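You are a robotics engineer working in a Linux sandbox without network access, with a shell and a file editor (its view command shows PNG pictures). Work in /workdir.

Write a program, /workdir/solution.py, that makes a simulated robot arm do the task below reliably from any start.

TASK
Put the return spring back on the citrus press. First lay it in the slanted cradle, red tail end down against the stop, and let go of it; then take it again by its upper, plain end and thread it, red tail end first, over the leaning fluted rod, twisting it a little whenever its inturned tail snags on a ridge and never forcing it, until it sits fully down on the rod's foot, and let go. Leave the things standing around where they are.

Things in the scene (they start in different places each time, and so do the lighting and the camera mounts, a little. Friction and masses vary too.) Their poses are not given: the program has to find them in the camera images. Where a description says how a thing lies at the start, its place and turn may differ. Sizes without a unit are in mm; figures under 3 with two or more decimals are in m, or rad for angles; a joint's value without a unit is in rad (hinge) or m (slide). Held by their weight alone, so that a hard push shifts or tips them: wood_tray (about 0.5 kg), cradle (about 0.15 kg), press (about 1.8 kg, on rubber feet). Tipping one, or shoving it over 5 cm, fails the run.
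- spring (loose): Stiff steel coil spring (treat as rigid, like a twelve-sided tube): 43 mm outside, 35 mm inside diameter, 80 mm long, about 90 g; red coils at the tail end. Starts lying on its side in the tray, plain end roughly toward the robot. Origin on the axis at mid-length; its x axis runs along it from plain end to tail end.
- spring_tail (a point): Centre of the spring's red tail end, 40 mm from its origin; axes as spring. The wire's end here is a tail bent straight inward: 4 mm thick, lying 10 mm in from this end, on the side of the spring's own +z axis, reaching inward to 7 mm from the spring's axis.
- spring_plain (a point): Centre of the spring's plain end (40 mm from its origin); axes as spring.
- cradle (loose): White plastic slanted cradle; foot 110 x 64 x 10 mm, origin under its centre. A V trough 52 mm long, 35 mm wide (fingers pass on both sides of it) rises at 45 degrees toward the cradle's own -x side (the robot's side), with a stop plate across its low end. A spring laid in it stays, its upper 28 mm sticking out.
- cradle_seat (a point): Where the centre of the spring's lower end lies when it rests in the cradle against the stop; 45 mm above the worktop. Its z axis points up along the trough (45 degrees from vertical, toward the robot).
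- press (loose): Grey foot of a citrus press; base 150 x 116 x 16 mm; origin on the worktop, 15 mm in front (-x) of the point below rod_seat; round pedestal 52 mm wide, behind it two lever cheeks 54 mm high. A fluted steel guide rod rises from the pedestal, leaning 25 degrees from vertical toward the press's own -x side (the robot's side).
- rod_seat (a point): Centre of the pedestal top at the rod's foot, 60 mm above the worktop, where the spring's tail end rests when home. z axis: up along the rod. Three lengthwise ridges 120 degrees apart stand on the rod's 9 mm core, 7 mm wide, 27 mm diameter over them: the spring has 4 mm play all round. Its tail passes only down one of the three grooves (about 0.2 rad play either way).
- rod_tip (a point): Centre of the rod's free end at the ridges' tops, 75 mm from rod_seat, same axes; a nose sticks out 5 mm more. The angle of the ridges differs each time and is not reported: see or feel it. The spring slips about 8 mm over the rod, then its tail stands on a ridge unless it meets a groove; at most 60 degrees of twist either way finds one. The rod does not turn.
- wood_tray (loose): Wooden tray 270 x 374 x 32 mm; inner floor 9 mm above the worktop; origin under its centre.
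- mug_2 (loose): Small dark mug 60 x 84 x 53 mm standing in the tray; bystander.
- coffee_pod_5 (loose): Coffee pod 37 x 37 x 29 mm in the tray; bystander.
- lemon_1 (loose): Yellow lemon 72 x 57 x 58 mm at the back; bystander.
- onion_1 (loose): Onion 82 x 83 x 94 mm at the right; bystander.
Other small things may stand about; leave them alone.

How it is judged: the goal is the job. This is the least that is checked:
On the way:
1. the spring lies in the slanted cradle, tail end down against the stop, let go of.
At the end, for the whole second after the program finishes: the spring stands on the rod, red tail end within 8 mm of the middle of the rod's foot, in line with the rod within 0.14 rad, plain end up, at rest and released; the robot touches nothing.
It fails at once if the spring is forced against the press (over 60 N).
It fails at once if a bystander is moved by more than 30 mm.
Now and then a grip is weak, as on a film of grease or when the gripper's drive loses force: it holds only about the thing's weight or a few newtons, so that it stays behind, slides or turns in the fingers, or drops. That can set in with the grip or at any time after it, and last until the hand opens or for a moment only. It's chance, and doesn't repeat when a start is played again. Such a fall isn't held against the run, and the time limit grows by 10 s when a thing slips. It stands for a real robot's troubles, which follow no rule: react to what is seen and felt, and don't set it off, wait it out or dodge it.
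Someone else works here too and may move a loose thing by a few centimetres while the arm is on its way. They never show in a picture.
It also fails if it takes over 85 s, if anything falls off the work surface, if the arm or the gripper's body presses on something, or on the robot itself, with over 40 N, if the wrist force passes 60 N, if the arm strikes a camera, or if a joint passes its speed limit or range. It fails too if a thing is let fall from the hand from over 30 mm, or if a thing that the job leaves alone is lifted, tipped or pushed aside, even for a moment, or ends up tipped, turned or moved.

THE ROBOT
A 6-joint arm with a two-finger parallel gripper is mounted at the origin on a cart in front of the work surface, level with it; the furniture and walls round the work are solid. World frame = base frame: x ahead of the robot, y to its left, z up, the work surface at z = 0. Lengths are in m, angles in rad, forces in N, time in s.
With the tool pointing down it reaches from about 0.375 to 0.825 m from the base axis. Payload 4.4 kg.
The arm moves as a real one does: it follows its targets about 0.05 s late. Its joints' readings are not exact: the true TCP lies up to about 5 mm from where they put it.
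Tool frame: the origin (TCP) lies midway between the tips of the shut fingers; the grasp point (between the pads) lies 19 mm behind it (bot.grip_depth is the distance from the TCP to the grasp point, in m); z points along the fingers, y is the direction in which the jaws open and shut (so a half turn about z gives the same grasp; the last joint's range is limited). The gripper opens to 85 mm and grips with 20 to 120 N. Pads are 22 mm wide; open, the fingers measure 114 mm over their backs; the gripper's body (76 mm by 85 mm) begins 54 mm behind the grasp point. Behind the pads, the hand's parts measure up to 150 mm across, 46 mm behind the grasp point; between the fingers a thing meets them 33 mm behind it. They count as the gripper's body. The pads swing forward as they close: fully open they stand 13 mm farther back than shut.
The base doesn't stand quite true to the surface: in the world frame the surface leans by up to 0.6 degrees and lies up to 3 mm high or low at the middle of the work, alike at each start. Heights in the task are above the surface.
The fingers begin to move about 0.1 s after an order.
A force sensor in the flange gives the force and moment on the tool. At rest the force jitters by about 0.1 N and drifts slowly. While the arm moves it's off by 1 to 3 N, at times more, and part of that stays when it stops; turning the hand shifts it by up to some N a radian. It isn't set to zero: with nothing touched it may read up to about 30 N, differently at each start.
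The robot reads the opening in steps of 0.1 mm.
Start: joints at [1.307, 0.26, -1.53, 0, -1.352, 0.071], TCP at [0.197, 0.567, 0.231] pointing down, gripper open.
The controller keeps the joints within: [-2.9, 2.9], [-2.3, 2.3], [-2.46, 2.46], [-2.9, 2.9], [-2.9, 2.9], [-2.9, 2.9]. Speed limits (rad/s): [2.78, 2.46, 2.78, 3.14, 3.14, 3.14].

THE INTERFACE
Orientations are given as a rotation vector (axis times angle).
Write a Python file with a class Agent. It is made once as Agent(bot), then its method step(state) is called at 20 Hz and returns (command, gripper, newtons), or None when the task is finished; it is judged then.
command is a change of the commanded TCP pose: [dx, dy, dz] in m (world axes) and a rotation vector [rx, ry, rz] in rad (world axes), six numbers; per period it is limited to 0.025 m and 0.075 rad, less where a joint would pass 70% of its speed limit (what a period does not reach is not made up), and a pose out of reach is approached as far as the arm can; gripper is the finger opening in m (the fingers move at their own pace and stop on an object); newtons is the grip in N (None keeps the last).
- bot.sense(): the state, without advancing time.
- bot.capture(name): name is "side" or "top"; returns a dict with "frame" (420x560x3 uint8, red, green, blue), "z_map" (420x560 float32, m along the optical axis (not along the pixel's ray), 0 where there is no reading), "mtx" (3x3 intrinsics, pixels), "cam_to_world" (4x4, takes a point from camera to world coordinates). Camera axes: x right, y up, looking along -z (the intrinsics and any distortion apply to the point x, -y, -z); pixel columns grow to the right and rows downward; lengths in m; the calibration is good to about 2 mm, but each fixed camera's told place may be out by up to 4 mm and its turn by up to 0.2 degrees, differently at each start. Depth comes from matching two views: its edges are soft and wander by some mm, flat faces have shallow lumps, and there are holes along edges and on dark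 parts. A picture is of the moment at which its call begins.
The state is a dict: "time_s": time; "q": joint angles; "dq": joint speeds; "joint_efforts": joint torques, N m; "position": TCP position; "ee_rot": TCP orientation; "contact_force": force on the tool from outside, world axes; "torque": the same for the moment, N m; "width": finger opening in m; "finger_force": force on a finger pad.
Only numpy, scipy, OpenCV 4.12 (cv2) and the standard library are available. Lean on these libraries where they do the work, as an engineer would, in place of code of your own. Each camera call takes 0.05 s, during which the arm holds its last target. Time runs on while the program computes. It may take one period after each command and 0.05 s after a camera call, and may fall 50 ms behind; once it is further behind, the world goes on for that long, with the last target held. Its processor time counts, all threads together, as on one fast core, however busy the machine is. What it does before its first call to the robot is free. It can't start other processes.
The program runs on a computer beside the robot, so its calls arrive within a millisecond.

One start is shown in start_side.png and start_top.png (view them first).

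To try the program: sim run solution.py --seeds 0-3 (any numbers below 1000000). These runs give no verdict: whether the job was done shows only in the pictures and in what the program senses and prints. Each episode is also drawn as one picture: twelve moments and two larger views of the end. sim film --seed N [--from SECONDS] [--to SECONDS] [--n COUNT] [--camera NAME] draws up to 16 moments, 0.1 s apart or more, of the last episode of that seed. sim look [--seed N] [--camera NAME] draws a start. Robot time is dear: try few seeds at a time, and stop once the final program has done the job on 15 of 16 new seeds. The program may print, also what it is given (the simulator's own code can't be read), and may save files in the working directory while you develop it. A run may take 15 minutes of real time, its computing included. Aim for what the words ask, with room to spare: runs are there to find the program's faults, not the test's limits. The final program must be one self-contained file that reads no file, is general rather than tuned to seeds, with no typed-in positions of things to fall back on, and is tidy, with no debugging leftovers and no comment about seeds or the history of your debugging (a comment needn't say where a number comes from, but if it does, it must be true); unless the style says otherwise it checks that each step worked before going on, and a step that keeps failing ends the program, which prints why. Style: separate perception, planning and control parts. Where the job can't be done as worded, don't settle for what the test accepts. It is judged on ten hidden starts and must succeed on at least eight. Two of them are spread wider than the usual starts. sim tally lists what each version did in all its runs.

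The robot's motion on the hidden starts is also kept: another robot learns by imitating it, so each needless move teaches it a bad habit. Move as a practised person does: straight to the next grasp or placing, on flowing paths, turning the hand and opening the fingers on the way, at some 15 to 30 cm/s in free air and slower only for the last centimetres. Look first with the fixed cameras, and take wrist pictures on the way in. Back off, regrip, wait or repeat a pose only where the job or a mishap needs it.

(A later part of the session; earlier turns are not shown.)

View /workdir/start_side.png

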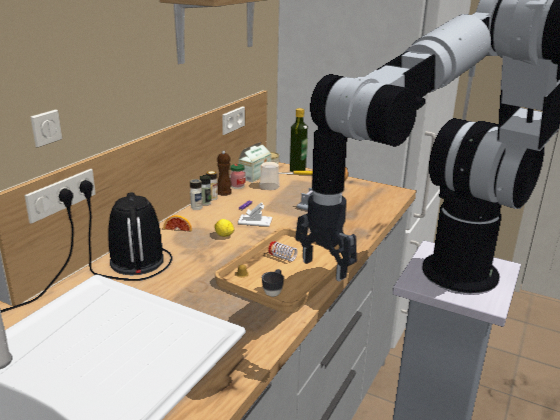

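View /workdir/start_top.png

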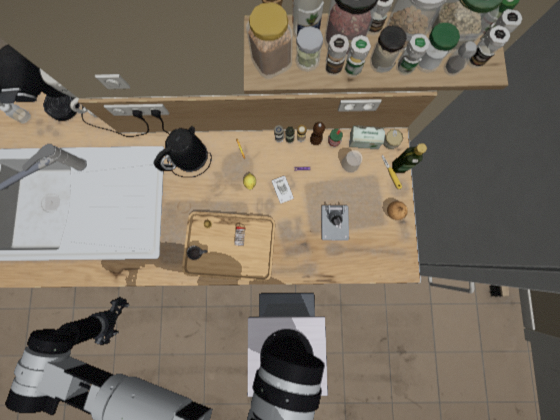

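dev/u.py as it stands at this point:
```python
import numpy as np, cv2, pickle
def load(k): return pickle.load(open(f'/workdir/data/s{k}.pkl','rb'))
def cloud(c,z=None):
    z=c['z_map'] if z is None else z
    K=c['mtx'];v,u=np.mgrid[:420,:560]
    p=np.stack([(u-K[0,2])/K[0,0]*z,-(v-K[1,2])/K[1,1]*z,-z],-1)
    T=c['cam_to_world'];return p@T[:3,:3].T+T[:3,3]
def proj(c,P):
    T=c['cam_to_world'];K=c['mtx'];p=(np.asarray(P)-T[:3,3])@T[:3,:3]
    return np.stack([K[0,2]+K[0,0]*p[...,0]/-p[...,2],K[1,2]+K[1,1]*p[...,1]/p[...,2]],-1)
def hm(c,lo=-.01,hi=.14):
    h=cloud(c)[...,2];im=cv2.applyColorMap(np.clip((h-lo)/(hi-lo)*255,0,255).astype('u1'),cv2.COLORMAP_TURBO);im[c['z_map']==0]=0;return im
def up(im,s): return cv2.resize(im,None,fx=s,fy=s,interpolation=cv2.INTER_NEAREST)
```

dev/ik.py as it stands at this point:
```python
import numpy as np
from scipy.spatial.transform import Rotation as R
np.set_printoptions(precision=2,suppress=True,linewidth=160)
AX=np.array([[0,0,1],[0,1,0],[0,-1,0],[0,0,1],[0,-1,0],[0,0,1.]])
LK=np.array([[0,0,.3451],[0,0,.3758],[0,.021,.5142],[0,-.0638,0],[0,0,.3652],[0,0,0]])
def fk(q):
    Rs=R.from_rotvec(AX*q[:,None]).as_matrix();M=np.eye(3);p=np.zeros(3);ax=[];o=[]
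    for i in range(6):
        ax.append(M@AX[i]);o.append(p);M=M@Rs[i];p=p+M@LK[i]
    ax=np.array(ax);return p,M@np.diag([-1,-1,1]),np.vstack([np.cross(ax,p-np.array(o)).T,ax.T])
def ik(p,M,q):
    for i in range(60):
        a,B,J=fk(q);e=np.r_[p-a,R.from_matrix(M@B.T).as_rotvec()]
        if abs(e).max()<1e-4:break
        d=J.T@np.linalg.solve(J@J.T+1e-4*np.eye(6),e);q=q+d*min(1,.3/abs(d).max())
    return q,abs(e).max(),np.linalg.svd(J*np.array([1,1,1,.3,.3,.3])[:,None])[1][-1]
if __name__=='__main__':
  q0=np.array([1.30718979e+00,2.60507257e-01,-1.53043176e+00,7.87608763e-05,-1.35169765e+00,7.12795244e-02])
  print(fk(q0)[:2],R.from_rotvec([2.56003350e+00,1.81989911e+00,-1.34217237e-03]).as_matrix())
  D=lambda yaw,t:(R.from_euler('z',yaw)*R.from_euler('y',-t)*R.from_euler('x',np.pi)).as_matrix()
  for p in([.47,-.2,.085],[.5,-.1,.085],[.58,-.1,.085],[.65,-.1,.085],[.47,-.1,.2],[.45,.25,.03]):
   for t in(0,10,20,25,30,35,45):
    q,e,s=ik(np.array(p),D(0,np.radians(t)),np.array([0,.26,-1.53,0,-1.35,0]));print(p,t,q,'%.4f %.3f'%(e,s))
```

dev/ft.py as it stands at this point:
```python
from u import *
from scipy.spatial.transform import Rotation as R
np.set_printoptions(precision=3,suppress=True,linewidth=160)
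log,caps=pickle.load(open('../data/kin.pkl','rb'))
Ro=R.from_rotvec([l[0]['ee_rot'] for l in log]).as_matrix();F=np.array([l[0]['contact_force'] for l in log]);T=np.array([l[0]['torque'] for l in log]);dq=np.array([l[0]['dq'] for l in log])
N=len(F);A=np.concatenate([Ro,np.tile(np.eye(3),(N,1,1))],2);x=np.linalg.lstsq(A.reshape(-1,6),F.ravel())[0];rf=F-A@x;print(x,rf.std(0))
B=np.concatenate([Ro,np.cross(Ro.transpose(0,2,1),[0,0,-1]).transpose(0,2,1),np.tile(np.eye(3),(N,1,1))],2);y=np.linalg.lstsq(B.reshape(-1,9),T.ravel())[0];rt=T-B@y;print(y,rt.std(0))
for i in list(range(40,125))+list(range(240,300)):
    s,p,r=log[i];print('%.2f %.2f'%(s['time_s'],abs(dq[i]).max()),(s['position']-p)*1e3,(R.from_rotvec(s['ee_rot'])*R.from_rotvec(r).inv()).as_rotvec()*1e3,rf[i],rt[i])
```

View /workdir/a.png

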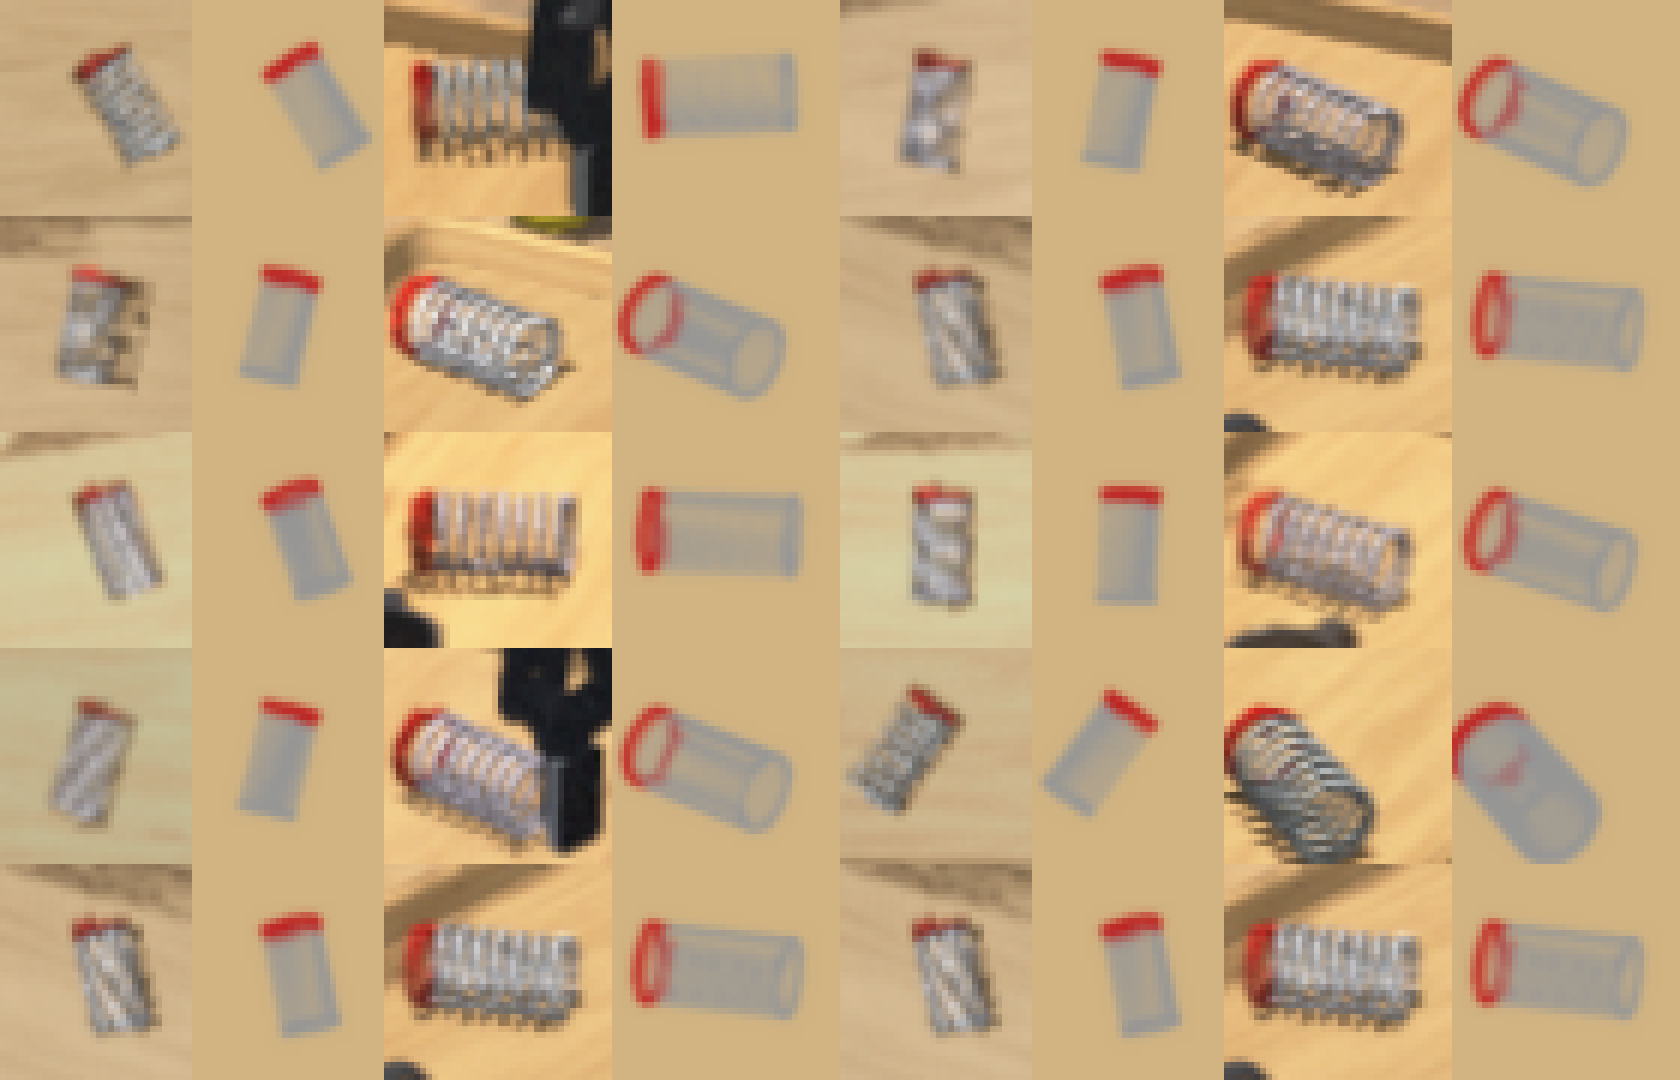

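```bash
cd /workdir; cat > dev/src/c_plan.py <<'E'
# ======================================================================================
# Planning
# ======================================================================================
# A hand pose is [x, y, z, yaw, pitch, roll]: the TCP, and the turn from pointing straight down.

DOWN = np.diag([1.0, -1.0, -1.0])
JOINT_AXES = np.array([[0, 0, 1], [0, 1, 0], [0, -1, 0], [0, 0, 1], [0, -1, 0], [0, 0, 1.0]])
LINKS = np.array([[0, 0, 0.3451], [0, 0, 0.3758], [0, 0.021, 0.5142],
                  [0, -0.0638, 0], [0, 0, 0.3652], [0, 0, 0]])
JOINT_RANGE = np.array([2.9, 2.3, 2.46, 2.9, 2.9, 2.9])

TRAVEL_SPEED = 0.20               # mean speeds; the peaks are half as high again
TURN_SPEED = 0.70
ROD_HOVER = 0.022                 # the tail end's distance from the rod's tip before threading
CRADLE_HOVER = 0.028
TWIST_START = 0.8                 # the hand starts this far to one side of its twisting range


def rot_of(pose):
    return Rotation.from_euler("ZYX", pose[3:]).as_matrix() @ DOWN


def pose_of(position, rot, yaw_near=None):
    """Of the equivalent yaws, the one nearest `yaw_near`, or else mid-range for the last joint."""
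    angles = Rotation.from_matrix(rot @ DOWN).as_euler("ZYX")
    near = np.arctan2(position[1], position[0]) if yaw_near is None else yaw_near
    angles[0] = near + (angles[0] - near + np.pi) % (2 * np.pi) - np.pi
    return np.r_[position, angles]


def raised(pose, offset):
    return pose + np.r_[offset, 0, 0, 0]


def forward(q):
    """TCP position, orientation and Jacobian."""
    rot, position, axes, pivots = np.eye(3), np.zeros(3), [], []
    for axis, link, step in zip(JOINT_AXES, LINKS, Rotation.from_rotvec(JOINT_AXES * q[:, None]).as_matrix()):
        axes.append(rot @ axis)
        pivots.append(position)
        rot = rot @ step
        position = position + rot @ link
    jacobian = np.hstack([np.cross(axes, position - pivots), axes]).T
    return position, rot * [-1, -1, 1], jacobian


def reachable(pose, dexterity=0.05):
    """Whether the arm gets there clear of its joint limits and of the wrist singularity."""
    bearing, rot = np.arctan2(pose[1], pose[0]), rot_of(pose)
    q = np.array([bearing, 0.2, -1.9, 0, -1.0, bearing - pose[3]])
    for _ in range(15):
        position, now, jacobian = forward(q)
        error = np.r_[pose[:3] - position, cv2.Rodrigues(rot @ now.T)[0].ravel()]
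        if np.abs(error).max() < 1e-3:
            least = np.linalg.svd(jacobian * [[1], [1], [1], [0.3], [0.3], [0.3]], compute_uv=False)[-1]
            return least > dexterity and np.all(np.abs(q) < JOINT_RANGE - 0.06)
        step = jacobian.T @ np.linalg.solve(jacobian @ jacobian.T + 1e-4 * np.eye(6), error)
        q += step * min(1, 0.5 / np.abs(step).max())
    return False


def duration(delta, speed=TRAVEL_SPEED):
    way, angle = np.linalg.norm(delta[:3]), np.linalg.norm(delta[3:])
    return max(way / speed, angle / TURN_SPEED, 2.2 * np.sqrt(way), np.sqrt(angle), 0.15)


class Path:
    """A sum of smooth strokes. Strokes that overlap in time round the corner between them."""

    def __init__(self, start):
        self.start, self.goal = start.copy(), start.copy()
        self.strokes = []
        self.end = self.now = 0.0

    def add(self, goal, begin=None, seconds=None, overlap=0.0):
        delta = goal - self.goal
        seconds = duration(delta) if seconds is None else seconds
        begin = max(self.end - overlap * seconds, self.now) if begin is None else begin
        self.strokes.append((delta, begin, seconds))
        self.goal, self.end = goal.copy(), max(self.end, begin + seconds)
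        return self

    def steer(self, goal):
        """Change the goal while under way."""
        self.add(goal, self.now, max(duration(goal - self.goal), 0.7 * (self.end - self.now)))

    def at(self, t):
        pose = self.start
        for delta, begin, seconds in self.strokes:
            s = np.clip((t - begin) / seconds, 0, 1)
            pose = pose + np.multiply.outer(s * s * (3 - 2 * s), delta)
        return pose


@dataclass
class Grasp:
    """Jaws across the spring, `inset` from its tail end and `above` its axis.

    `slant` is the angle between the fingers and the spring's axis.
    """
    inset: float
    above: float
    slant: float
    opening: float


class Planner:
    """Chooses grasps and paths that the arm can reach and that clear what stands around."""

    def __init__(self, scene, eye):
        self.scene, self.eye = scene, eye

    def grasp_pose(self, spring, grasp):
        frame = spring.frame()
        rot = frame @ turn([0, 1, 0], grasp.slant - np.pi / 2) @ DOWN
        centre = spring.point(grasp.inset) + grasp.above * frame[:, 2]
        return pose_of(centre - rot @ self.eye.pads - self.eye.offset, rot)

    def holding_pose(self, spring, twist=0.0, yaw_near=None):
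        """The hand pose that puts the held spring at `spring`, twisted about its axis."""
        local = self.eye.in_hand()
        side = np.array([0.0, -1.0, 0.0])
        own = np.column_stack([local.axis, side, np.cross(local.axis, side)])
        rot = turn(spring.axis, twist) @ spring.frame() @ own.T
        return pose_of(spring.tail - rot @ local.tail - self.eye.offset, rot, yaw_near)

    def hand_points(self, opening):
        """Corners of the fingers, knuckles and body in the tool frame."""
        tip, pads = -0.013 * (opening / 0.085) ** 2, self.eye.pads[2]
        corners = [(0.011, opening / 2, tip), (0.011, opening / 2 + 0.0145, tip),
                   (0.014, opening / 2 + 0.022, pads - 0.02), (0.02, opening / 4 + 0.054, pads - 0.04),
                   (0.038, 0.043, pads - 0.054), (0.038, 0.0, pads - 0.054), (0.04, 0.0, pads - 0.10)]
        return np.array([(i * x, j * y, z) for x, y, z in corners for i in (-1, 0, 1) for j in (-1, 1)])

    def obstacles(self, margin, without=None):
        """Map of heights to stay above, widened by `margin`; `without` is a spring to leave out."""
        worktop = self.scene.worktop
        relief = np.where(worktop.relief > 0.018, worktop.relief, np.float32(0))
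        if without is not None:
            ends = [tuple(int(k) for k in worktop.cells(without.point(s))[::-1]) for s in (0.01, 0.07)]
            cv2.line(relief, *ends, 0, round(0.06 / worktop.CELL))
        rod = self.scene.press.seated()
        for along in np.linspace(0, ROD_LENGTH + 0.005, 9):
            point = rod.point(along)
            i, j = worktop.cells(point)
            patch = relief[i - 2:i + 3, j - 2:j + 3]
            np.maximum(patch, point[2] + 0.006 - worktop.z(point), out=patch)
        size = 2 * round(margin / worktop.CELL) + 1
        return cv2.dilate(relief, cv2.getStructuringElement(cv2.MORPH_ELLIPSE, (size, size)))

    def clearance(self, poses, points, relief):
        """Least height of the tool-frame points above the map, over all the poses."""
        poses = np.atleast_2d(poses)
        rots = Rotation.from_euler("ZYX", poses[:, 3:]).as_matrix() @ DOWN
        world = poses[:, None, :3] + self.eye.offset + points @ rots.transpose(0, 2, 1)
        worktop = self.scene.worktop
        return (world[..., 2] - worktop.z(world) - relief[worktop.cells(world)]).min()

    def first_grasp(self, spring):
        """Across the middle, leaning so that the hand is not far from upright at the cradle."""
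        seated = self.scene.cradle.seated()
        maps = [self.obstacles(margin, spring) for margin in (0.012, 0.006, 0.0)]
        slants = np.radians([60, 65, 70, 75, 80, 90, 100, 110, 50])
        usable = {}
        for relief, opening in zip(maps, (0.075, 0.064, 0.056)):
            for inset in (0.042, 0.052, 0.032):
                for slant in slants:
                    grasp = Grasp(inset, 0.007, slant, opening)
                    pose = self.grasp_pose(spring, grasp)
                    if self.clearance(pose, self.hand_points(opening), relief) < 0.003:
                        continue
                    if slant not in usable:
                        usable[slant] = reachable(pose, 0.06) and reachable(self.grasp_pose(seated, grasp))
                    if usable[slant]:
                        return grasp
        return None

    def second_grasp(self, spring):
        """On the plain end, as nearly along the axis as the wrist allows."""
        relief = self.obstacles(0.006, spring)
        for room in (0.005, -np.inf):
            for slant in np.radians([12, 15, 18, 22, 26, 30, 35, 40, 45]):
                grasp = Grasp(SPRING_LENGTH - 0.015, 0.0, slant, 0.066)
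                pose = self.grasp_pose(spring, grasp)
                if self.clearance(pose, self.hand_points(grasp.opening), relief) > room and reachable(pose, 0.042):
                    return grasp
        raise Failure("the spring's plain end is out of reach")

    def route(self, start, goal, opening, carrying, lift=0.0):
        """Up, across and down in one sweep, no higher than the things on the way require."""
        points = self.hand_points(opening)
        if carrying:
            local = self.eye.in_hand()
            rim = SPRING_RADIUS * np.array([[1, 0, 0], [-1, 0, 0], [0, 1, 0], [0, -1, 0], [0, 0, 1], [0, 0, -1]])
            points = np.vstack([points] + [local.point(s) + rim - np.outer(rim @ local.axis, local.axis)
                                           for s in (0, 0.04, 0.08)])
        relief = self.obstacles(0.018)
        for extra in np.arange(0, 0.16, 0.015):
            height = max(start[2] + lift, goal[2]) + extra
            path = Path(start)
            rise = max(start[2] + lift, goal[2] + extra, start[2] + extra if lift else 0) - start[2]
            rise = height - start[2] if lift or extra else 0.0
            if rise > 0.002:
                path.add(raised(start, rise * UP))
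            drop = (height - goal[2]) * UP if lift or extra else np.zeros(3)
            path.add(raised(goal, drop), begin=min(0.45 * path.end, 0.35))
            if drop[2] > 0.002:
                seconds = 1.25 * duration(np.r_[drop, 0, 0, 0])
                path.add(goal, seconds=seconds, overlap=0.8)
            poses = path.at(np.linspace(0, path.end, 40))
            away = np.minimum(np.linalg.norm(poses[:, :2] - start[:2], axis=1),
                              np.linalg.norm(poses[:, :2] - goal[:2], axis=1)) > 0.02
            if not away.any() or self.clearance(poses[away], points, relief) > 0.012:
                break
        return path


E
cat > dev/src/d_ctl.py <<'E'
# ======================================================================================
# Control
# ======================================================================================

class Touch:
    """Outside forces, with the sensor's bias and the hand's weight learnt in free air."""
    FLANGE = np.array([0, 0, -0.165])     # the sensor's place in the tool frame

    def __init__(self):
        self.normal = np.eye(15) * 1e-3
        self.moment = np.zeros(15)
        self.model = np.zeros(15)
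        self.recent = []
        self.zero = np.zeros(6)

    @staticmethod
    def terms(rot):
        """Force and moment: a part fixed in the tool, a part fixed in the world, the weight's moment."""
        terms = np.zeros((6, 15))
        terms[:3, :3] = terms[3:, 6:9] = rot
        terms[:3, 3:6] = terms[3:, 9:12] = np.eye(3)
        terms[3:, 12:] = np.cross(rot.T, -UP).T
        return terms

    def read(self, state, rot):
        self.rot, self.position = rot, state["position"]
        self.recent = self.recent[-5:] + [(self.terms(rot), np.r_[state["contact_force"], state["torque"]])]

    def learn(self):
        """Count the last reading as one with nothing touched."""
        terms, reading = self.recent[-1]
        self.normal += terms.T @ terms
        self.moment += terms.T @ reading

    def tare(self):
        self.model = np.linalg.solve(self.normal, self.moment)
        self.zero = np.mean([reading - terms @ self.model for terms, reading in self.recent], axis=0)

    def wrench(self):
        terms, reading = self.recent[-1]
        return reading - terms @ self.model - self.zero

    def force(self, point):
        """Force acting near `point`. Square to the lever, the moment gives it more finely."""
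        wrench = self.wrench()
        lever = point - self.position - self.rot @ self.FLANGE
        return (np.cross(wrench[3:], lever) + (wrench[:3] @ lever) * lever) / (lever @ lever)


class Arm:
    """Keeps the commanded pose and turns target poses into the robot's commands."""

    def __init__(self, state):
        self.touch = Touch()
        self.read(state)
        self.target = pose_of(self.position, self.rot)
        self.sent = self.position.copy(), self.rot
        self.opening = 0.085
        self.newtons = 50.0

    def read(self, state):
        self.time, self.width, self.position = state["time_s"], state["width"], state["position"]
        self.rot = Rotation.from_rotvec(state["ee_rot"]).as_matrix()
        self.touch.read(state, self.rot)

    def command(self):
        move = self.target[:3] - self.sent[0]
        spin = Rotation.from_matrix(rot_of(self.target) @ self.sent[1].T).as_rotvec()
        share = 1 / max(1, np.linalg.norm(move) / 0.022, np.linalg.norm(spin) / 0.07)
        self.sent = self.sent[0] + share * move, turn(spin, share) @ self.sent[1]
        return share * np.r_[move, spin], self.opening, self.newtons

    def resync(self):
        """At rest in free air: make up for anything the controller has cut off."""
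        if np.linalg.norm(self.position - self.sent[0]) > 0.012:
            self.sent = self.position.copy(), self.rot

    def follow(self, path, until=0.0, guard=None):
        """Run along the path to `until` seconds before its end."""
        while path.now < path.end - until - 1e-6:
            path.now += PERIOD
            self.target = path.at(path.now)
            yield
            if guard:
                guard()

    def wait(self, seconds):
        for _ in range(round(seconds / PERIOD)):
            yield

    def work_jaws(self, opening):
        """Open or shut the jaws until they are there or have stopped on something."""
        self.opening = opening
        widths = [self.width]
        while len(widths) < 40 and abs(self.width - opening) > 0.002:
            yield
            widths.append(self.width)
            if len(widths) > 6 and np.ptp(widths[-3:]) < 0.00025:
                break


E
cat > dev/src/e_job.py <<'E'
# ======================================================================================
# The job
# ======================================================================================

class Job:
    """The steps as generators; each `yield` is one control period."""

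    def __init__(self, bot, arm):
        self.bot, self.arm = bot, arm
        self.pictures = []
        top, = self.look("top")
        self.scene = Scene(top)
        self.eye = HandEye(self.scene.worktop, bot.grip_depth)
        self.plan = Planner(self.scene, self.eye)
        self.spring = self.scene.find_lying(top)

    def say(self, *text):
        print(f"{self.arm.time:5.1f} s:", *text)

    def look(self, *names):
        return [View(name, self.bot.capture(name)) for name in names]

    def run(self):
        yield from self.pick_up()
        yield from self.lay_in_cradle()
        yield from self.take_by_plain_end()
        yield from self.thread()
        yield from self.let_go()

    def free(self):
        self.arm.touch.learn()

    def look_at_hand(self, fixture, *names):
        views, sightings = [], []
        for name in names:
            state = self.bot.sense()
            position, rot = state["position"], Rotation.from_rotvec(state["ee_rot"]).as_matrix()
            view, = self.look(name)
            views.append((view, position, rot))
        moved = self.scene.track(fixture, [v[0] for v in views])
        for view, position, rot in views:
            held = self.eye.held(position, rot)
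            s = self.scene.model.sight(view, held, 8)
            if s:
                m = s.misfit(held) * .35
                slip = self.eye.update([s], position, rot)
                self.say(view.name, "miss", m.round(2), "match %.2f" % s.match, "slip", slip, (self.eye.state * 1e3).round(1), (np.sqrt(np.diag(self.eye.cov)) * 1e3).round(1))
            else:
                self.say(view.name, "not seen", self.scene.model.in_view(view, held))
        self.say(fixture.name, moved, (fixture.pose * 1e3).round(1), self.scene.shifts.get(fixture))

    def pick_up(self):
        arm, plan, scene = self.arm, self.plan, self.scene
        grasp = plan.first_grasp(self.spring)
        self.say(grasp, self.spring)
        arm.opening = grasp.opening
        pose = plan.grasp_pose(self.spring, grasp)
        path = plan.route(arm.target, raised(pose, 0.07 * UP), grasp.opening, False)
        path.add(pose, seconds=1.1, overlap=0.45)
        for until in (1.3, 0.55):
            yield from arm.follow(path, until, self.free)
            views = self.look("top", "side")
            scene.track(scene.cradle, views)
            seen = scene.settle(views if scene.shifts else views[:1], self.spring, 14)
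            self.say(seen, scene.shifts.values())
            if seen:
                self.spring = seen[0]
                path.steer(plan.grasp_pose(self.spring, grasp))
        yield from arm.follow(path)
        yield from arm.work_jaws(0.0)
        self.say("width", arm.width)
        self.eye.take(self.spring, arm.position, arm.rot, 0.002)
        self.look_at_hand(scene.cradle, "top", "side")

    def lay_in_cradle(self):
        arm, plan, scene = self.arm, self.plan, self.scene

        def over(height):
            return plan.holding_pose(scene.cradle.seated().shifted(height * UP))

        path = plan.route(arm.target, over(CRADLE_HOVER), arm.width, True, lift=0.04)
        for until in (path.end / 2, 0.15):
            yield from arm.follow(path, until, self.free)
            self.look_at_hand(scene.cradle, "top", "side")
            path.steer(over(CRADLE_HOVER))
        path.add(over(0.006), seconds=0.6, overlap=0.3)
        yield from arm.follow(path, 0, self.free)
        arm.touch.tare()
        height = 0.006
        while height > -0.004:
            height -= 0.015 * PERIOD
            arm.target = over(height)
            yield
            held = self.eye.held(arm.position, arm.rot)
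            force = arm.touch.force(held.middle - self.eye.offset)
            if force[2] > 2.0:
                break
        self.say("laid", height, force, (held.tail - scene.cradle.seated().tail) * 1e3)
        self.look_at_hand(scene.cradle, "side")
        yield from arm.work_jaws(0.066)

    def take_by_plain_end(self):
        arm, plan, scene = self.arm, self.plan, self.scene
        seated = scene.cradle.seated()
        grasp = plan.second_grasp(seated)
        self.say(grasp)
        pose = plan.grasp_pose(seated, grasp)
        path = Path(arm.target)
        seconds = duration(pose - arm.target)
        arc = -0.012 * unit(rot_of(pose)[:, 2] + arm.rot[:, 2])
        path.add(np.r_[pose[:3] + arc, arm.target[3:]], 0, 0.5 * seconds)
        path.add(raised(pose, arc), 0, seconds)
        path.add(pose, 0.55 * seconds, 0.55 * seconds)
        yield from arm.follow(path, 0.3, self.free)
        views = self.look("top", "side")
        self.say(scene.track(scene.cradle, views), scene.cradle.pose * 1e3)
        seated = scene.cradle.seated()
        for view in views:
            s = scene.model.sight(view, seated, 6)
            self.say("in cradle", view.name, s and (s.misfit(seated) * .35, s.match))
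        scene.track(scene.press, views)
        path.steer(plan.grasp_pose(seated, grasp))
        yield from arm.follow(path, 0, self.free)
        yield from arm.work_jaws(0.0)
        self.say("width", arm.width)
        self.eye.take(seated, arm.position, arm.rot, 0.001)
        self.look_at_hand(scene.cradle, "top", "side")

    def thread(self):
        arm, plan, scene = self.arm, self.plan, self.scene

        def on_rod(depth, twist, aside=0):
            home = scene.press.seated()
            return plan.holding_pose(home.shifted((depth - ROD_LENGTH) * home.axis + aside), twist)

        twist = max((-TWIST_START, TWIST_START), key=lambda t: rot_of(on_rod(0, t))[1, 2])
        sense = -np.sign(twist)
        path = plan.route(arm.target, on_rod(-ROD_HOVER, twist), arm.width, True, lift=0.03)
        for until in (path.end / 2, 0.1):
            yield from arm.follow(path, until, self.free)
            self.look_at_hand(scene.press, "top", "side")
            path.steer(on_rod(-ROD_HOVER, twist))
        path.add(on_rod(-0.007, twist), seconds=0.5, overlap=0.3)
        yield from arm.follow(path, 0, self.free)
        self.look_at_hand(scene.press, "top", "side")
        arm.touch.tare()
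        home = scene.press.seated()
        axis, frame = home.axis, home.frame()
        depth, aside, snag, extra = -0.007, np.zeros(3), None, 0
        for _ in range(400):
            held = self.eye.held(arm.position, arm.rot)
            off = held.tail - home.tail
            real = ROD_LENGTH + off @ axis
            force = arm.touch.force(held.tail - self.eye.offset)
            push, side = -force @ axis, across(force, axis)
            if snag is None and push > 2.5:
                snag = real
            if push > 2.5 and real > ROD_LENGTH - 0.006:
                break
            rate = 0
            if snag is not None and real < snag + 0.0025 and push > 1.0:
                rate, extra = 0.5, 4
            elif extra:
                rate, extra = 0.5, extra - 1
            twist += sense * rate * PERIOD
            if abs(twist) > 1.7:
                raise Failure("no groove")
            speed = 0.05 if 0.015 < real < ROD_LENGTH - 0.01 else 0.015
            depth += PERIOD * np.clip(speed * (1 - push / 3.5), -0.02, speed)
            size = np.linalg.norm(side)
            if size > 1.5:
                aside += side / size * min(0.00015 * (size - 1.5), 0.0005)
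            arm.target = on_rod(depth, twist, aside)
            w = arm.touch.wrench()
            self.say("cmd %.1f real %.1f tw %.2f push %.1f" % (depth * 1e3, real * 1e3, twist, push), "side", (force @ frame[:, 1:]).round(1), "raw", (w[:3] @ frame).round(1), (w[3:] @ frame).round(2), "off", (off @ frame[:, 1:] * 1e3).round(1), (aside @ frame[:, 1:] * 1e3).round(1))
            yield
        self.look_at_hand(scene.press, "top", "side")

    def let_go(self):
        arm, scene = self.arm, self.scene
        yield from arm.work_jaws(0.066)
        home = scene.press.seated()
        yield from arm.follow(Path(arm.target).add(raised(arm.target, -0.07 * home.axis)))
        views = self.look("top", "side")
        self.say(scene.track(scene.press, views), scene.press.pose * 1e3)
        for view in views:
            s = scene.model.sight(view, home, 6)
            self.say("home", view.name, s and (s.misfit(home) * .35, s.match))


class Agent:
    def __init__(self, bot):
        self.arm = Arm(bot.sense())
        self.steps = Job(bot, self.arm).run()

    def step(self, state):
        self.arm.read(state)
        try:
            next(self.steps)
        except StopIteration:
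            return None
        except Failure as reason:
            print("Stopped:", reason)
            return None
        return self.arm.command()
E
cat > dev/src/z_log.py <<'E'


import pickle, time as _t, traceback
np.set_printoptions(precision=3,suppress=True,linewidth=200)
_A=Agent
class _Bot:
    def __init__(s,b): s.b=b; s.grip_depth=b.grip_depth; s.caps=[]
    def sense(s): return s.b.sense()
    def capture(s,n):
        st=s.b.sense(); c=s.b.capture(n); s.caps.append((n,st,c)); return c
class Agent(_A):
    def __init__(s,bot):
        s.b=_Bot(bot); s.log=[]; super().__init__(s.b)
    def step(s,st):
        t=_t.process_time()
        try: r=super().step(st)
        except Exception: print(traceback.format_exc()); r=None
        s.log.append((st,s.arm.target.copy(),s.arm.opening,_t.process_time()-t))
        if r is None:
            tag='%06d'%(abs(s.log[0][0]['contact_force'][0])*1e4)
            print('LOG',tag,'slow',[(round(l[0]['time_s'],2),round(l[3],3)) for l in s.log if l[3]>.06])
            pickle.dump((s.log,s.b.caps),open(f'/workdir/data/r{tag}.pkl','wb'))
        return r
E
cat > dev/mk.sh <<'E'
cd /workdir/dev; cat src/[a-e]_*.py > ../solution.py; cp ../solution.py P.py; cat ../solution.py src/z_log.py > logged.py
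E
sh dev/mk.sh; sim run dev/logged.py --seeds 0
```

```text
seed 0: stopped at 7.56 s: the force at the wrist passed 60 N (7.56 s, 0.12 s of it while the program computed)
  peaks (forces smoothed over 0.04 s; joint_speed as a share of its limit): {'wrist_N': 60.22, 'joint_speed': 0.24}
  printed:
      0.2 s: Grasp(inset=0.042, above=0.007, slant=np.float64(1.2217304763960306), opening=0.075) Spring(tail=array([0.597, 0.275, 0.032]), axis=array([ 0.973,  0.229, -0.   ]))
      2.0 s: (Spring(tail=array([0.595, 0.277, 0.032]), axis=array([ 0.97 ,  0.243, -0.   ])), np.float32(0.841245)) dict_values([array([0.962, 2.368])])
      2.8 s: (Spring(tail=array([0.595, 0.278, 0.032]), axis=array([ 0.978,  0.21 , -0.   ])), np.float32(0.7392934)) dict_values([array([0.95 , 2.349])])
      3.9 s: width 0.041976000000000006
      3.9 s: top miss [1.05 0.36] match 0.70 slip 0.0 [-0.7  3.6  0.1  1.5  0.2  0.6] [ 4.9  1.7  3.   5.   3.8 10. ]
      3.9 s: side miss [ 0.07 -0.06] match 0.76 slip 0.0 [-0.7  3.6  0.1  1.6  0.3  0.5] [4.9 1.6 3.  4.9 3.5 9.9]
      3.9 s: cradle False [ 553.5 -121.5  -49.7] [0.902 2.349]
      5.2 s: top not seen False
      5.2 s: side miss [0.42 0.23] match 0.76 slip 0.0 [ 0.9  4.2 -0.6  0.7 -1.1  0.7] [4.  1.8 2.9 4.1 2.9 9.9]
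      5.2 s: cradle False [ 553.5 -121.5  -50.7] [0.944 2.358]
      6.2 s: top not seen False
      6.2 s: side miss [0.49 0.02] match 0.81 slip 0.0 [ 2.   4.6 -1.7  0.3 -2.2  0.7] [2.7 2.  2.5 2.9 2.3 9.9]
      6.2 s: cradle False [ 553.5 -121.5  -50.7] [0.944 2.358]
      7.5 s: laid -0.002249999999999999 [ 1.789  3.878 19.1  ] [0.931 0.252 0.467]
      7.5 s: side miss [0.38 0.03] match 0.75 slip 0.0 [ 2.6  4.8 -2.2  0.1 -2.7  0.8] [2.5 2.1 2.4 2.8 2.2 9.9]
      7.5 s: cradle False [ 553.5 -121.5  -50.7] [0.944 2.358]
seed 0 drawn, picture: /workdir/pics/film_10_0.png
1 run
```

```bash
cd /workdir; sim film --seed 0 --from 6.6 --to 7.6 --n 6; ls data
```

View /workdir/pics/film_10_0.png

```text
picture: /workdir/pics/part_0_0.png
kin.pkl
s0.pkl
s1.pkl
s2.pkl
s3.pkl
s4.pkl
s5.pkl
s6.pkl
s7.pkl
```

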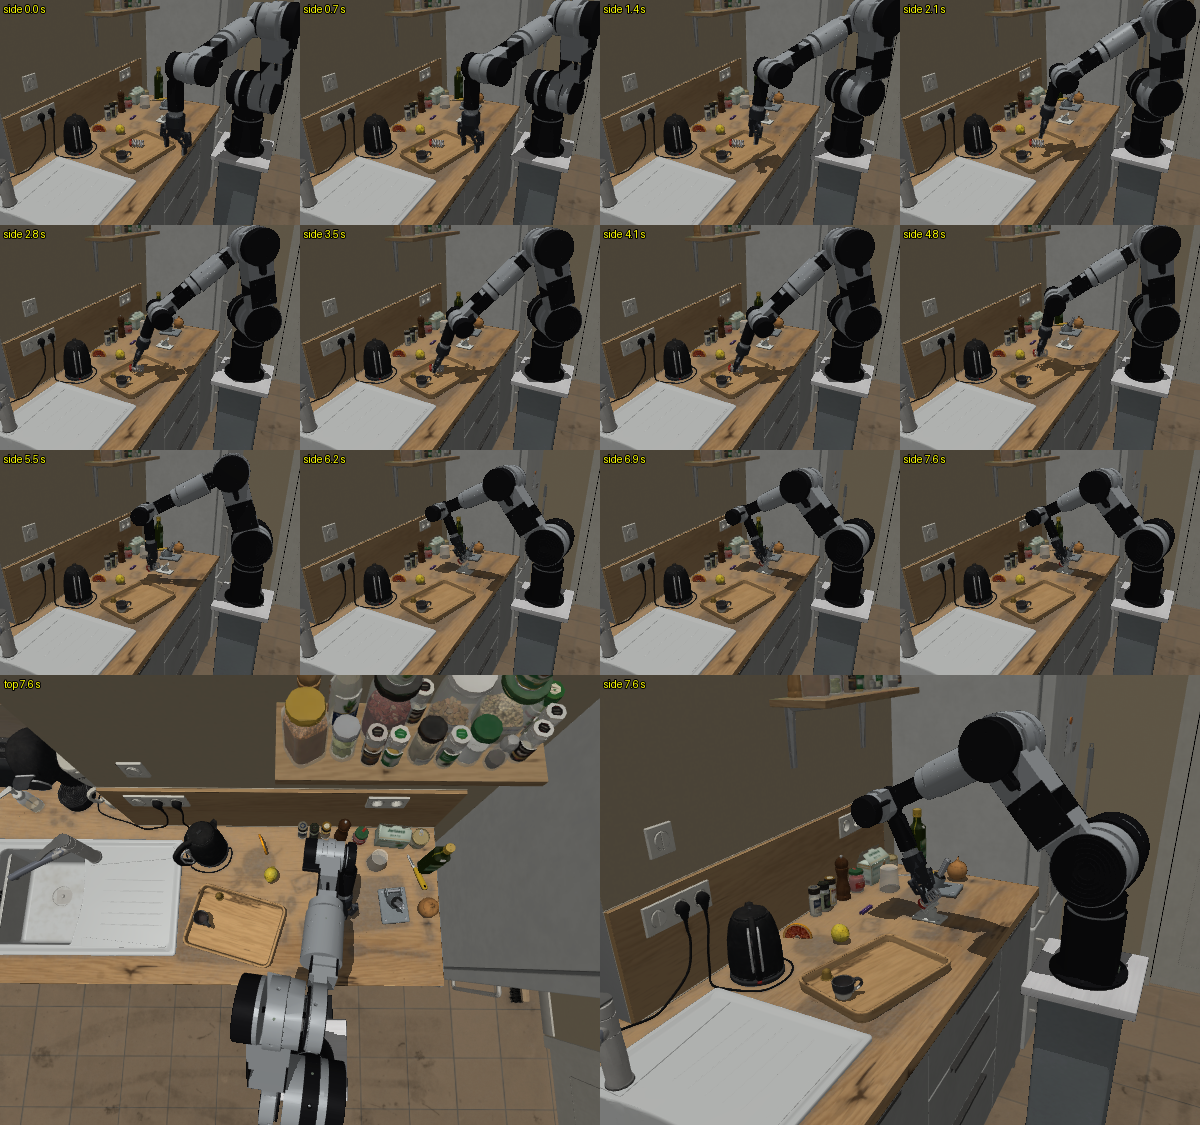

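```bash
cd /workdir/dev; cat > plot.py <<'E'
import numpy as np, cv2
COL=[(0,0,220),(0,150,0),(220,0,0),(0,150,200),(160,0,160),(0,0,0)]
def plot(t,panels,fn,W=1700,H=210):
    ims=[]
    for name,Y in panels:
        Y=np.array(Y,float).reshape(len(t),-1);im=np.full((H,W,3),255,'u1');lo,hi=np.nanmin(Y),np.nanmax(Y);hi+=1e-9
        X=(60+(t-t[0])/(t[-1]-t[0])*(W-70));f=lambda y:H-12-(y-lo)/(hi-lo)*(H-28)
        st=10**np.floor(np.log10((hi-lo)/2));st*=2 if (hi-lo)/st>10 else 1
        for g in np.arange(np.ceil(lo/st)*st,hi,st):
            cv2.line(im,(60,int(f(g))),(W,int(f(g))),(150,)*3 if abs(g)<1e-9 else (225,)*3);cv2.putText(im,'%g'%round(g,5),(2,int(f(g))+4),0,.4,(0,0,0))
        for g in np.arange(np.ceil(t[0]),t[-1]):
            x=int(np.interp(g,t,X));cv2.line(im,(x,0),(x,H),(225,)*3);cv2.putText(im,'%g'%g,(x,H-1),0,.4,(0,0,0))
        for k in range(Y.shape[1]): cv2.polylines(im,[np.c_[X,f(Y[:,k])].astype(np.int32)],False,COL[k%6],1,cv2.LINE_AA)
        cv2.putText(im,name,(70,14),0,.5,(0,0,0));ims.append(im)
    cv2.imwrite(fn,np.vstack(ims))
E
cat > js.py <<'E'
from u import *
from ik import *
from plot import plot
log,caps=pickle.load(open('../data/kin.pkl','rb'))
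t=np.array([l[0]['time_s'] for l in log]);Q=np.array([l[0]['q'] for l in log]);dq=np.array([l[0]['dq'] for l in log]);E=np.array([l[0]['joint_efforts'] for l in log])
def ik2(p,M,q):
    for i in range(4):
        a,B,J=fk(q);q=q+np.linalg.solve(J,np.r_[p-a,R.from_matrix(M@B.T).as_rotvec()])
    return q
C=np.array([ik2(l[1],R.from_rotvec(l[2]).as_matrix(),l[0]['q']) for l in log])
v=np.vstack([np.zeros(6),np.diff(C,axis=0)])/.05
e=(Q-C+.045*v)*1e3
plot(t,[('v 1,2,3',v[:,:3]),('err+lag 1,2,3 mrad',e[:,:3]),('v 456',v[:,3:]),('err 456',e[:,3:]),('eff1',E[:,0]),('eff2',E[:,1]),('eff3',E[:,2]),('eff456',E[:,3:])],'../a.png')
E
python3 js.py
```

View /workdir/a.png

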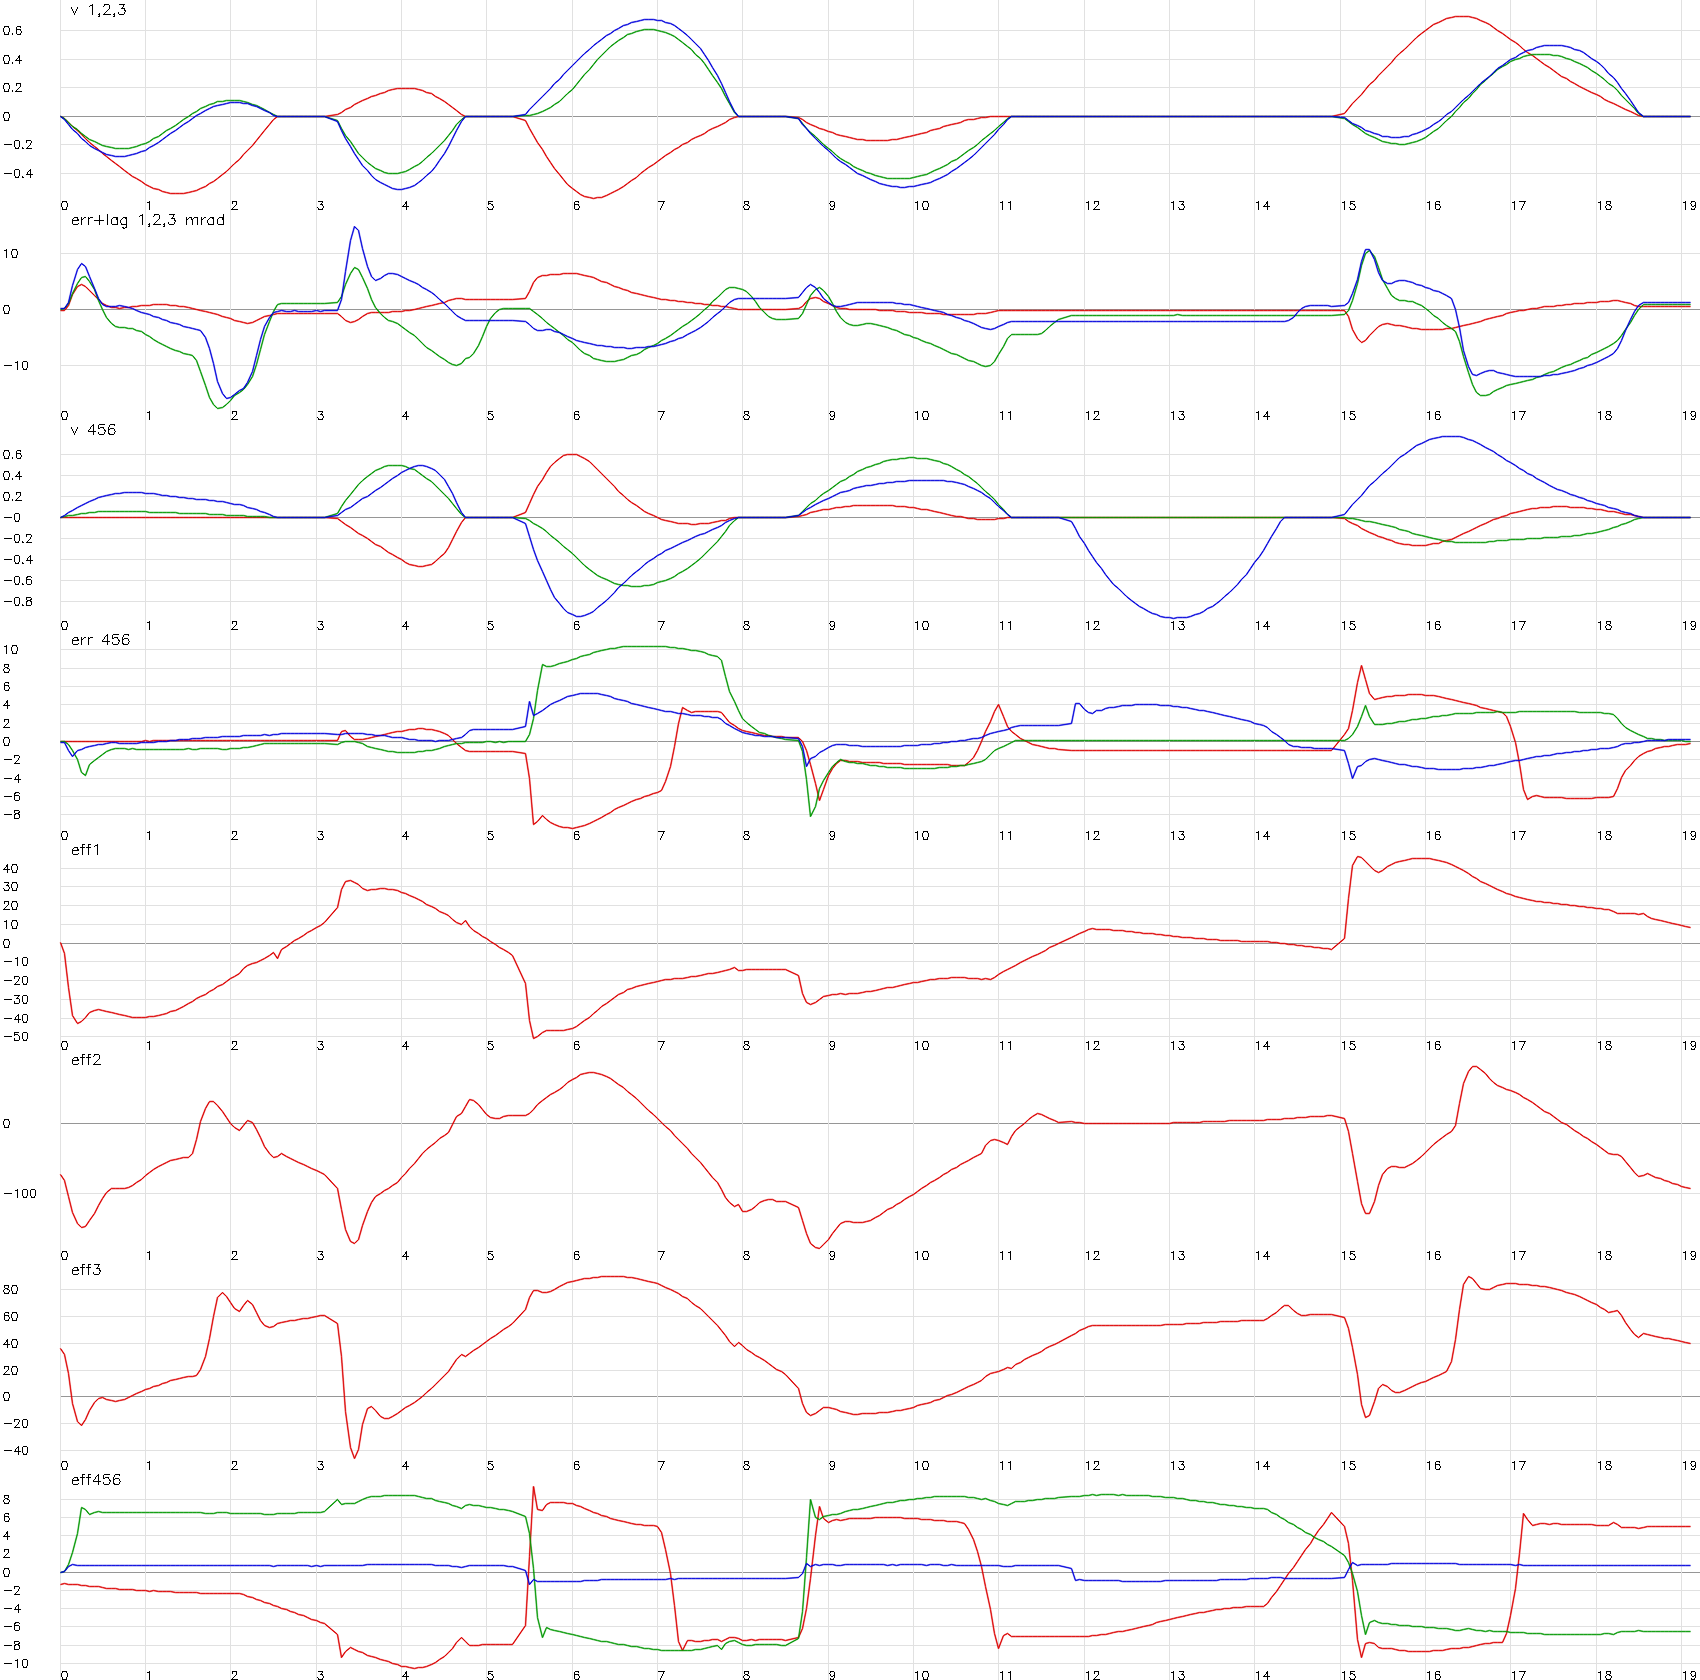

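```bash
cd /workdir/dev; python3 - <<'E'
s=open('src/z_log.py').read()
s=s.replace("        if r is None:\n            tag","        if r is None or np.linalg.norm(st['contact_force']-s.log[max(len(s.log)-8,0)][0]['contact_force'])>15 and not s.__dict__.get('d',0)>st['time_s']-.04:\n            tag")
open('src/z_log.py','w').write(s)
E
cat > src/z_log.py <<'E'


import pickle, time as _t, traceback
np.set_printoptions(precision=3,suppress=True,linewidth=200)
_A=Agent
class _Bot:
    def __init__(s,b):
        s.b=b; s.grip_depth=b.grip_depth; s.tag='%06d'%(abs(b.sense()['contact_force'][0])*1e4); s.f=open(f'/workdir/data/r{s.tag}.pkl','wb'); print('LOG',s.tag)
    def sense(s): return s.b.sense()
    def put(s,x): pickle.dump(x,s.f); s.f.flush()
    def capture(s,n):
        st=s.b.sense(); c=s.b.capture(n); s.put(('cap',n,st,c)); return c
class Agent(_A):
    def __init__(s,bot):
        s.b=_Bot(bot); super().__init__(s.b)
    def step(s,st):
        try: r=super().step(st)
        except Exception: print(traceback.format_exc()); r=None
        s.b.put(('step',st,s.arm.target.copy(),s.arm.opening,s.arm.sent,s.arm.touch.wrench(),getattr(s.arm,'dbg',None)))
        return r
E
cat >> u.py <<'E'
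def rlog(tag):
    f=open(f'/workdir/data/r{tag}.pkl','rb');L=[]
    while True:
        try:L.append(pickle.load(f))
        except Exception:break
    return [l[1:] for l in L if l[0]=='step'],[l[1:] for l in L if l[0]=='cap']
E
cat > idn_tail.py <<'E'

def _run(self):
    arm=self.arm
    yield from self.pick_up()
    for d in (.002,.001,.0005,.0002,0,-.0003,.001):
        arm.opening=w0-d if (w0:=self.__dict__.setdefault('w0',arm.width)) else 0
        for i in range(6):
            yield
        s=self.bot.sense(); print('squeeze',d,s['width'],s['finger_force'])
    yield from arm.work_jaws(.07)
    yield from arm.follow(Path(arm.target).add(raised(arm.target,.15*UP)).add(np.array([.52,-.1,.22,0,-.25,0]),overlap=.3))
    yield from arm.wait(1)
    q=self.bot.sense()['q'].copy()
    print('ID start',arm.time)
    def go(v,n,v6=0):
        nonlocal q
        for i in range(n):
            q=q+np.r_[[v]*5,v6]*.05
            p,r,_=forward(q); arm.target=pose_of(p,r); yield
    for v6 in (0,.4):
        for v in (.03,-.06,.06,-.03):
            yield from go(v,1,v6); yield from go(0,5,v6)
        for v in (.015,-.015,.04,-.04,.1,-.1):
            yield from go(v,20,v6*-np.sign(v)*(1 if v6 else 0))
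        yield from go(0,10,v6)
Job.run=_run
E
sh mk.sh; cat P.py idn_tail.py src/z_log.py > idn.py; cd ..; sim run dev/idn.py --seeds 1
```

```text
seed 1: ran (26.03 s, 0.13 s of it while the program computed)
  peaks (forces smoothed over 0.04 s; joint_speed as a share of its limit): {'wrist_N': 3.2, 'joint_speed': 0.25}
  printed:
    LOG 012155
      0.2 s: Grasp(inset=0.042, above=0.007, slant=np.float64(1.2217304763960306), opening=0.075) Spring(tail=array([0.506, 0.167, 0.034]), axis=array([ 0.859,  0.512, -0.   ]))
      2.1 s: (Spring(tail=array([0.508, 0.166, 0.034]), axis=array([ 0.869,  0.495, -0.   ])), np.float32(0.7880976)) dict_values([array([ 1.132, -0.899])])
      3.0 s: (Spring(tail=array([0.508, 0.166, 0.034]), axis=array([ 0.85 ,  0.526, -0.   ])), np.float32(0.72533274)) dict_values([array([ 1.149, -0.909])])
      4.1 s: width 0.041844000000000006
      4.1 s: top miss [ 2.4  -0.86] match 0.71 slip 0.0 [-4.9  8.   2.4  1.5  0.3  0.5] [ 4.3  2.9  3.   5.   3.8 10. ]
      4.1 s: side miss [0.68 0.14] match 0.74 slip 0.0 [-4.7  7.8  2.4  2.5  0.4  0.9] [4.3 2.9 3.  4.9 3.5 9.9]
      4.1 s: cradle False [618.6 -56.7 232.7] [ 1.095 -0.868]
    squeeze 0.002 0.041844000000000006 51.05610067024827
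    squeeze 0.001 0.041844000000000006 51.05674259830266
    squeeze 0.0005 0.041844000000000006 51.05620586313307
    squeeze 0.0002 0.041844000000000006 51.056814193725586
    squeeze 0 0.041976000000000006 45.18700606422499
    squeeze -0.0003 0.04224 33.806454276200384
    squeeze 0.001 0.041844000000000006 50.55196079425514
    ID start 9.3333
seed 1 drawn, picture: /workdir/pics/film_11_1.png
1 run
```

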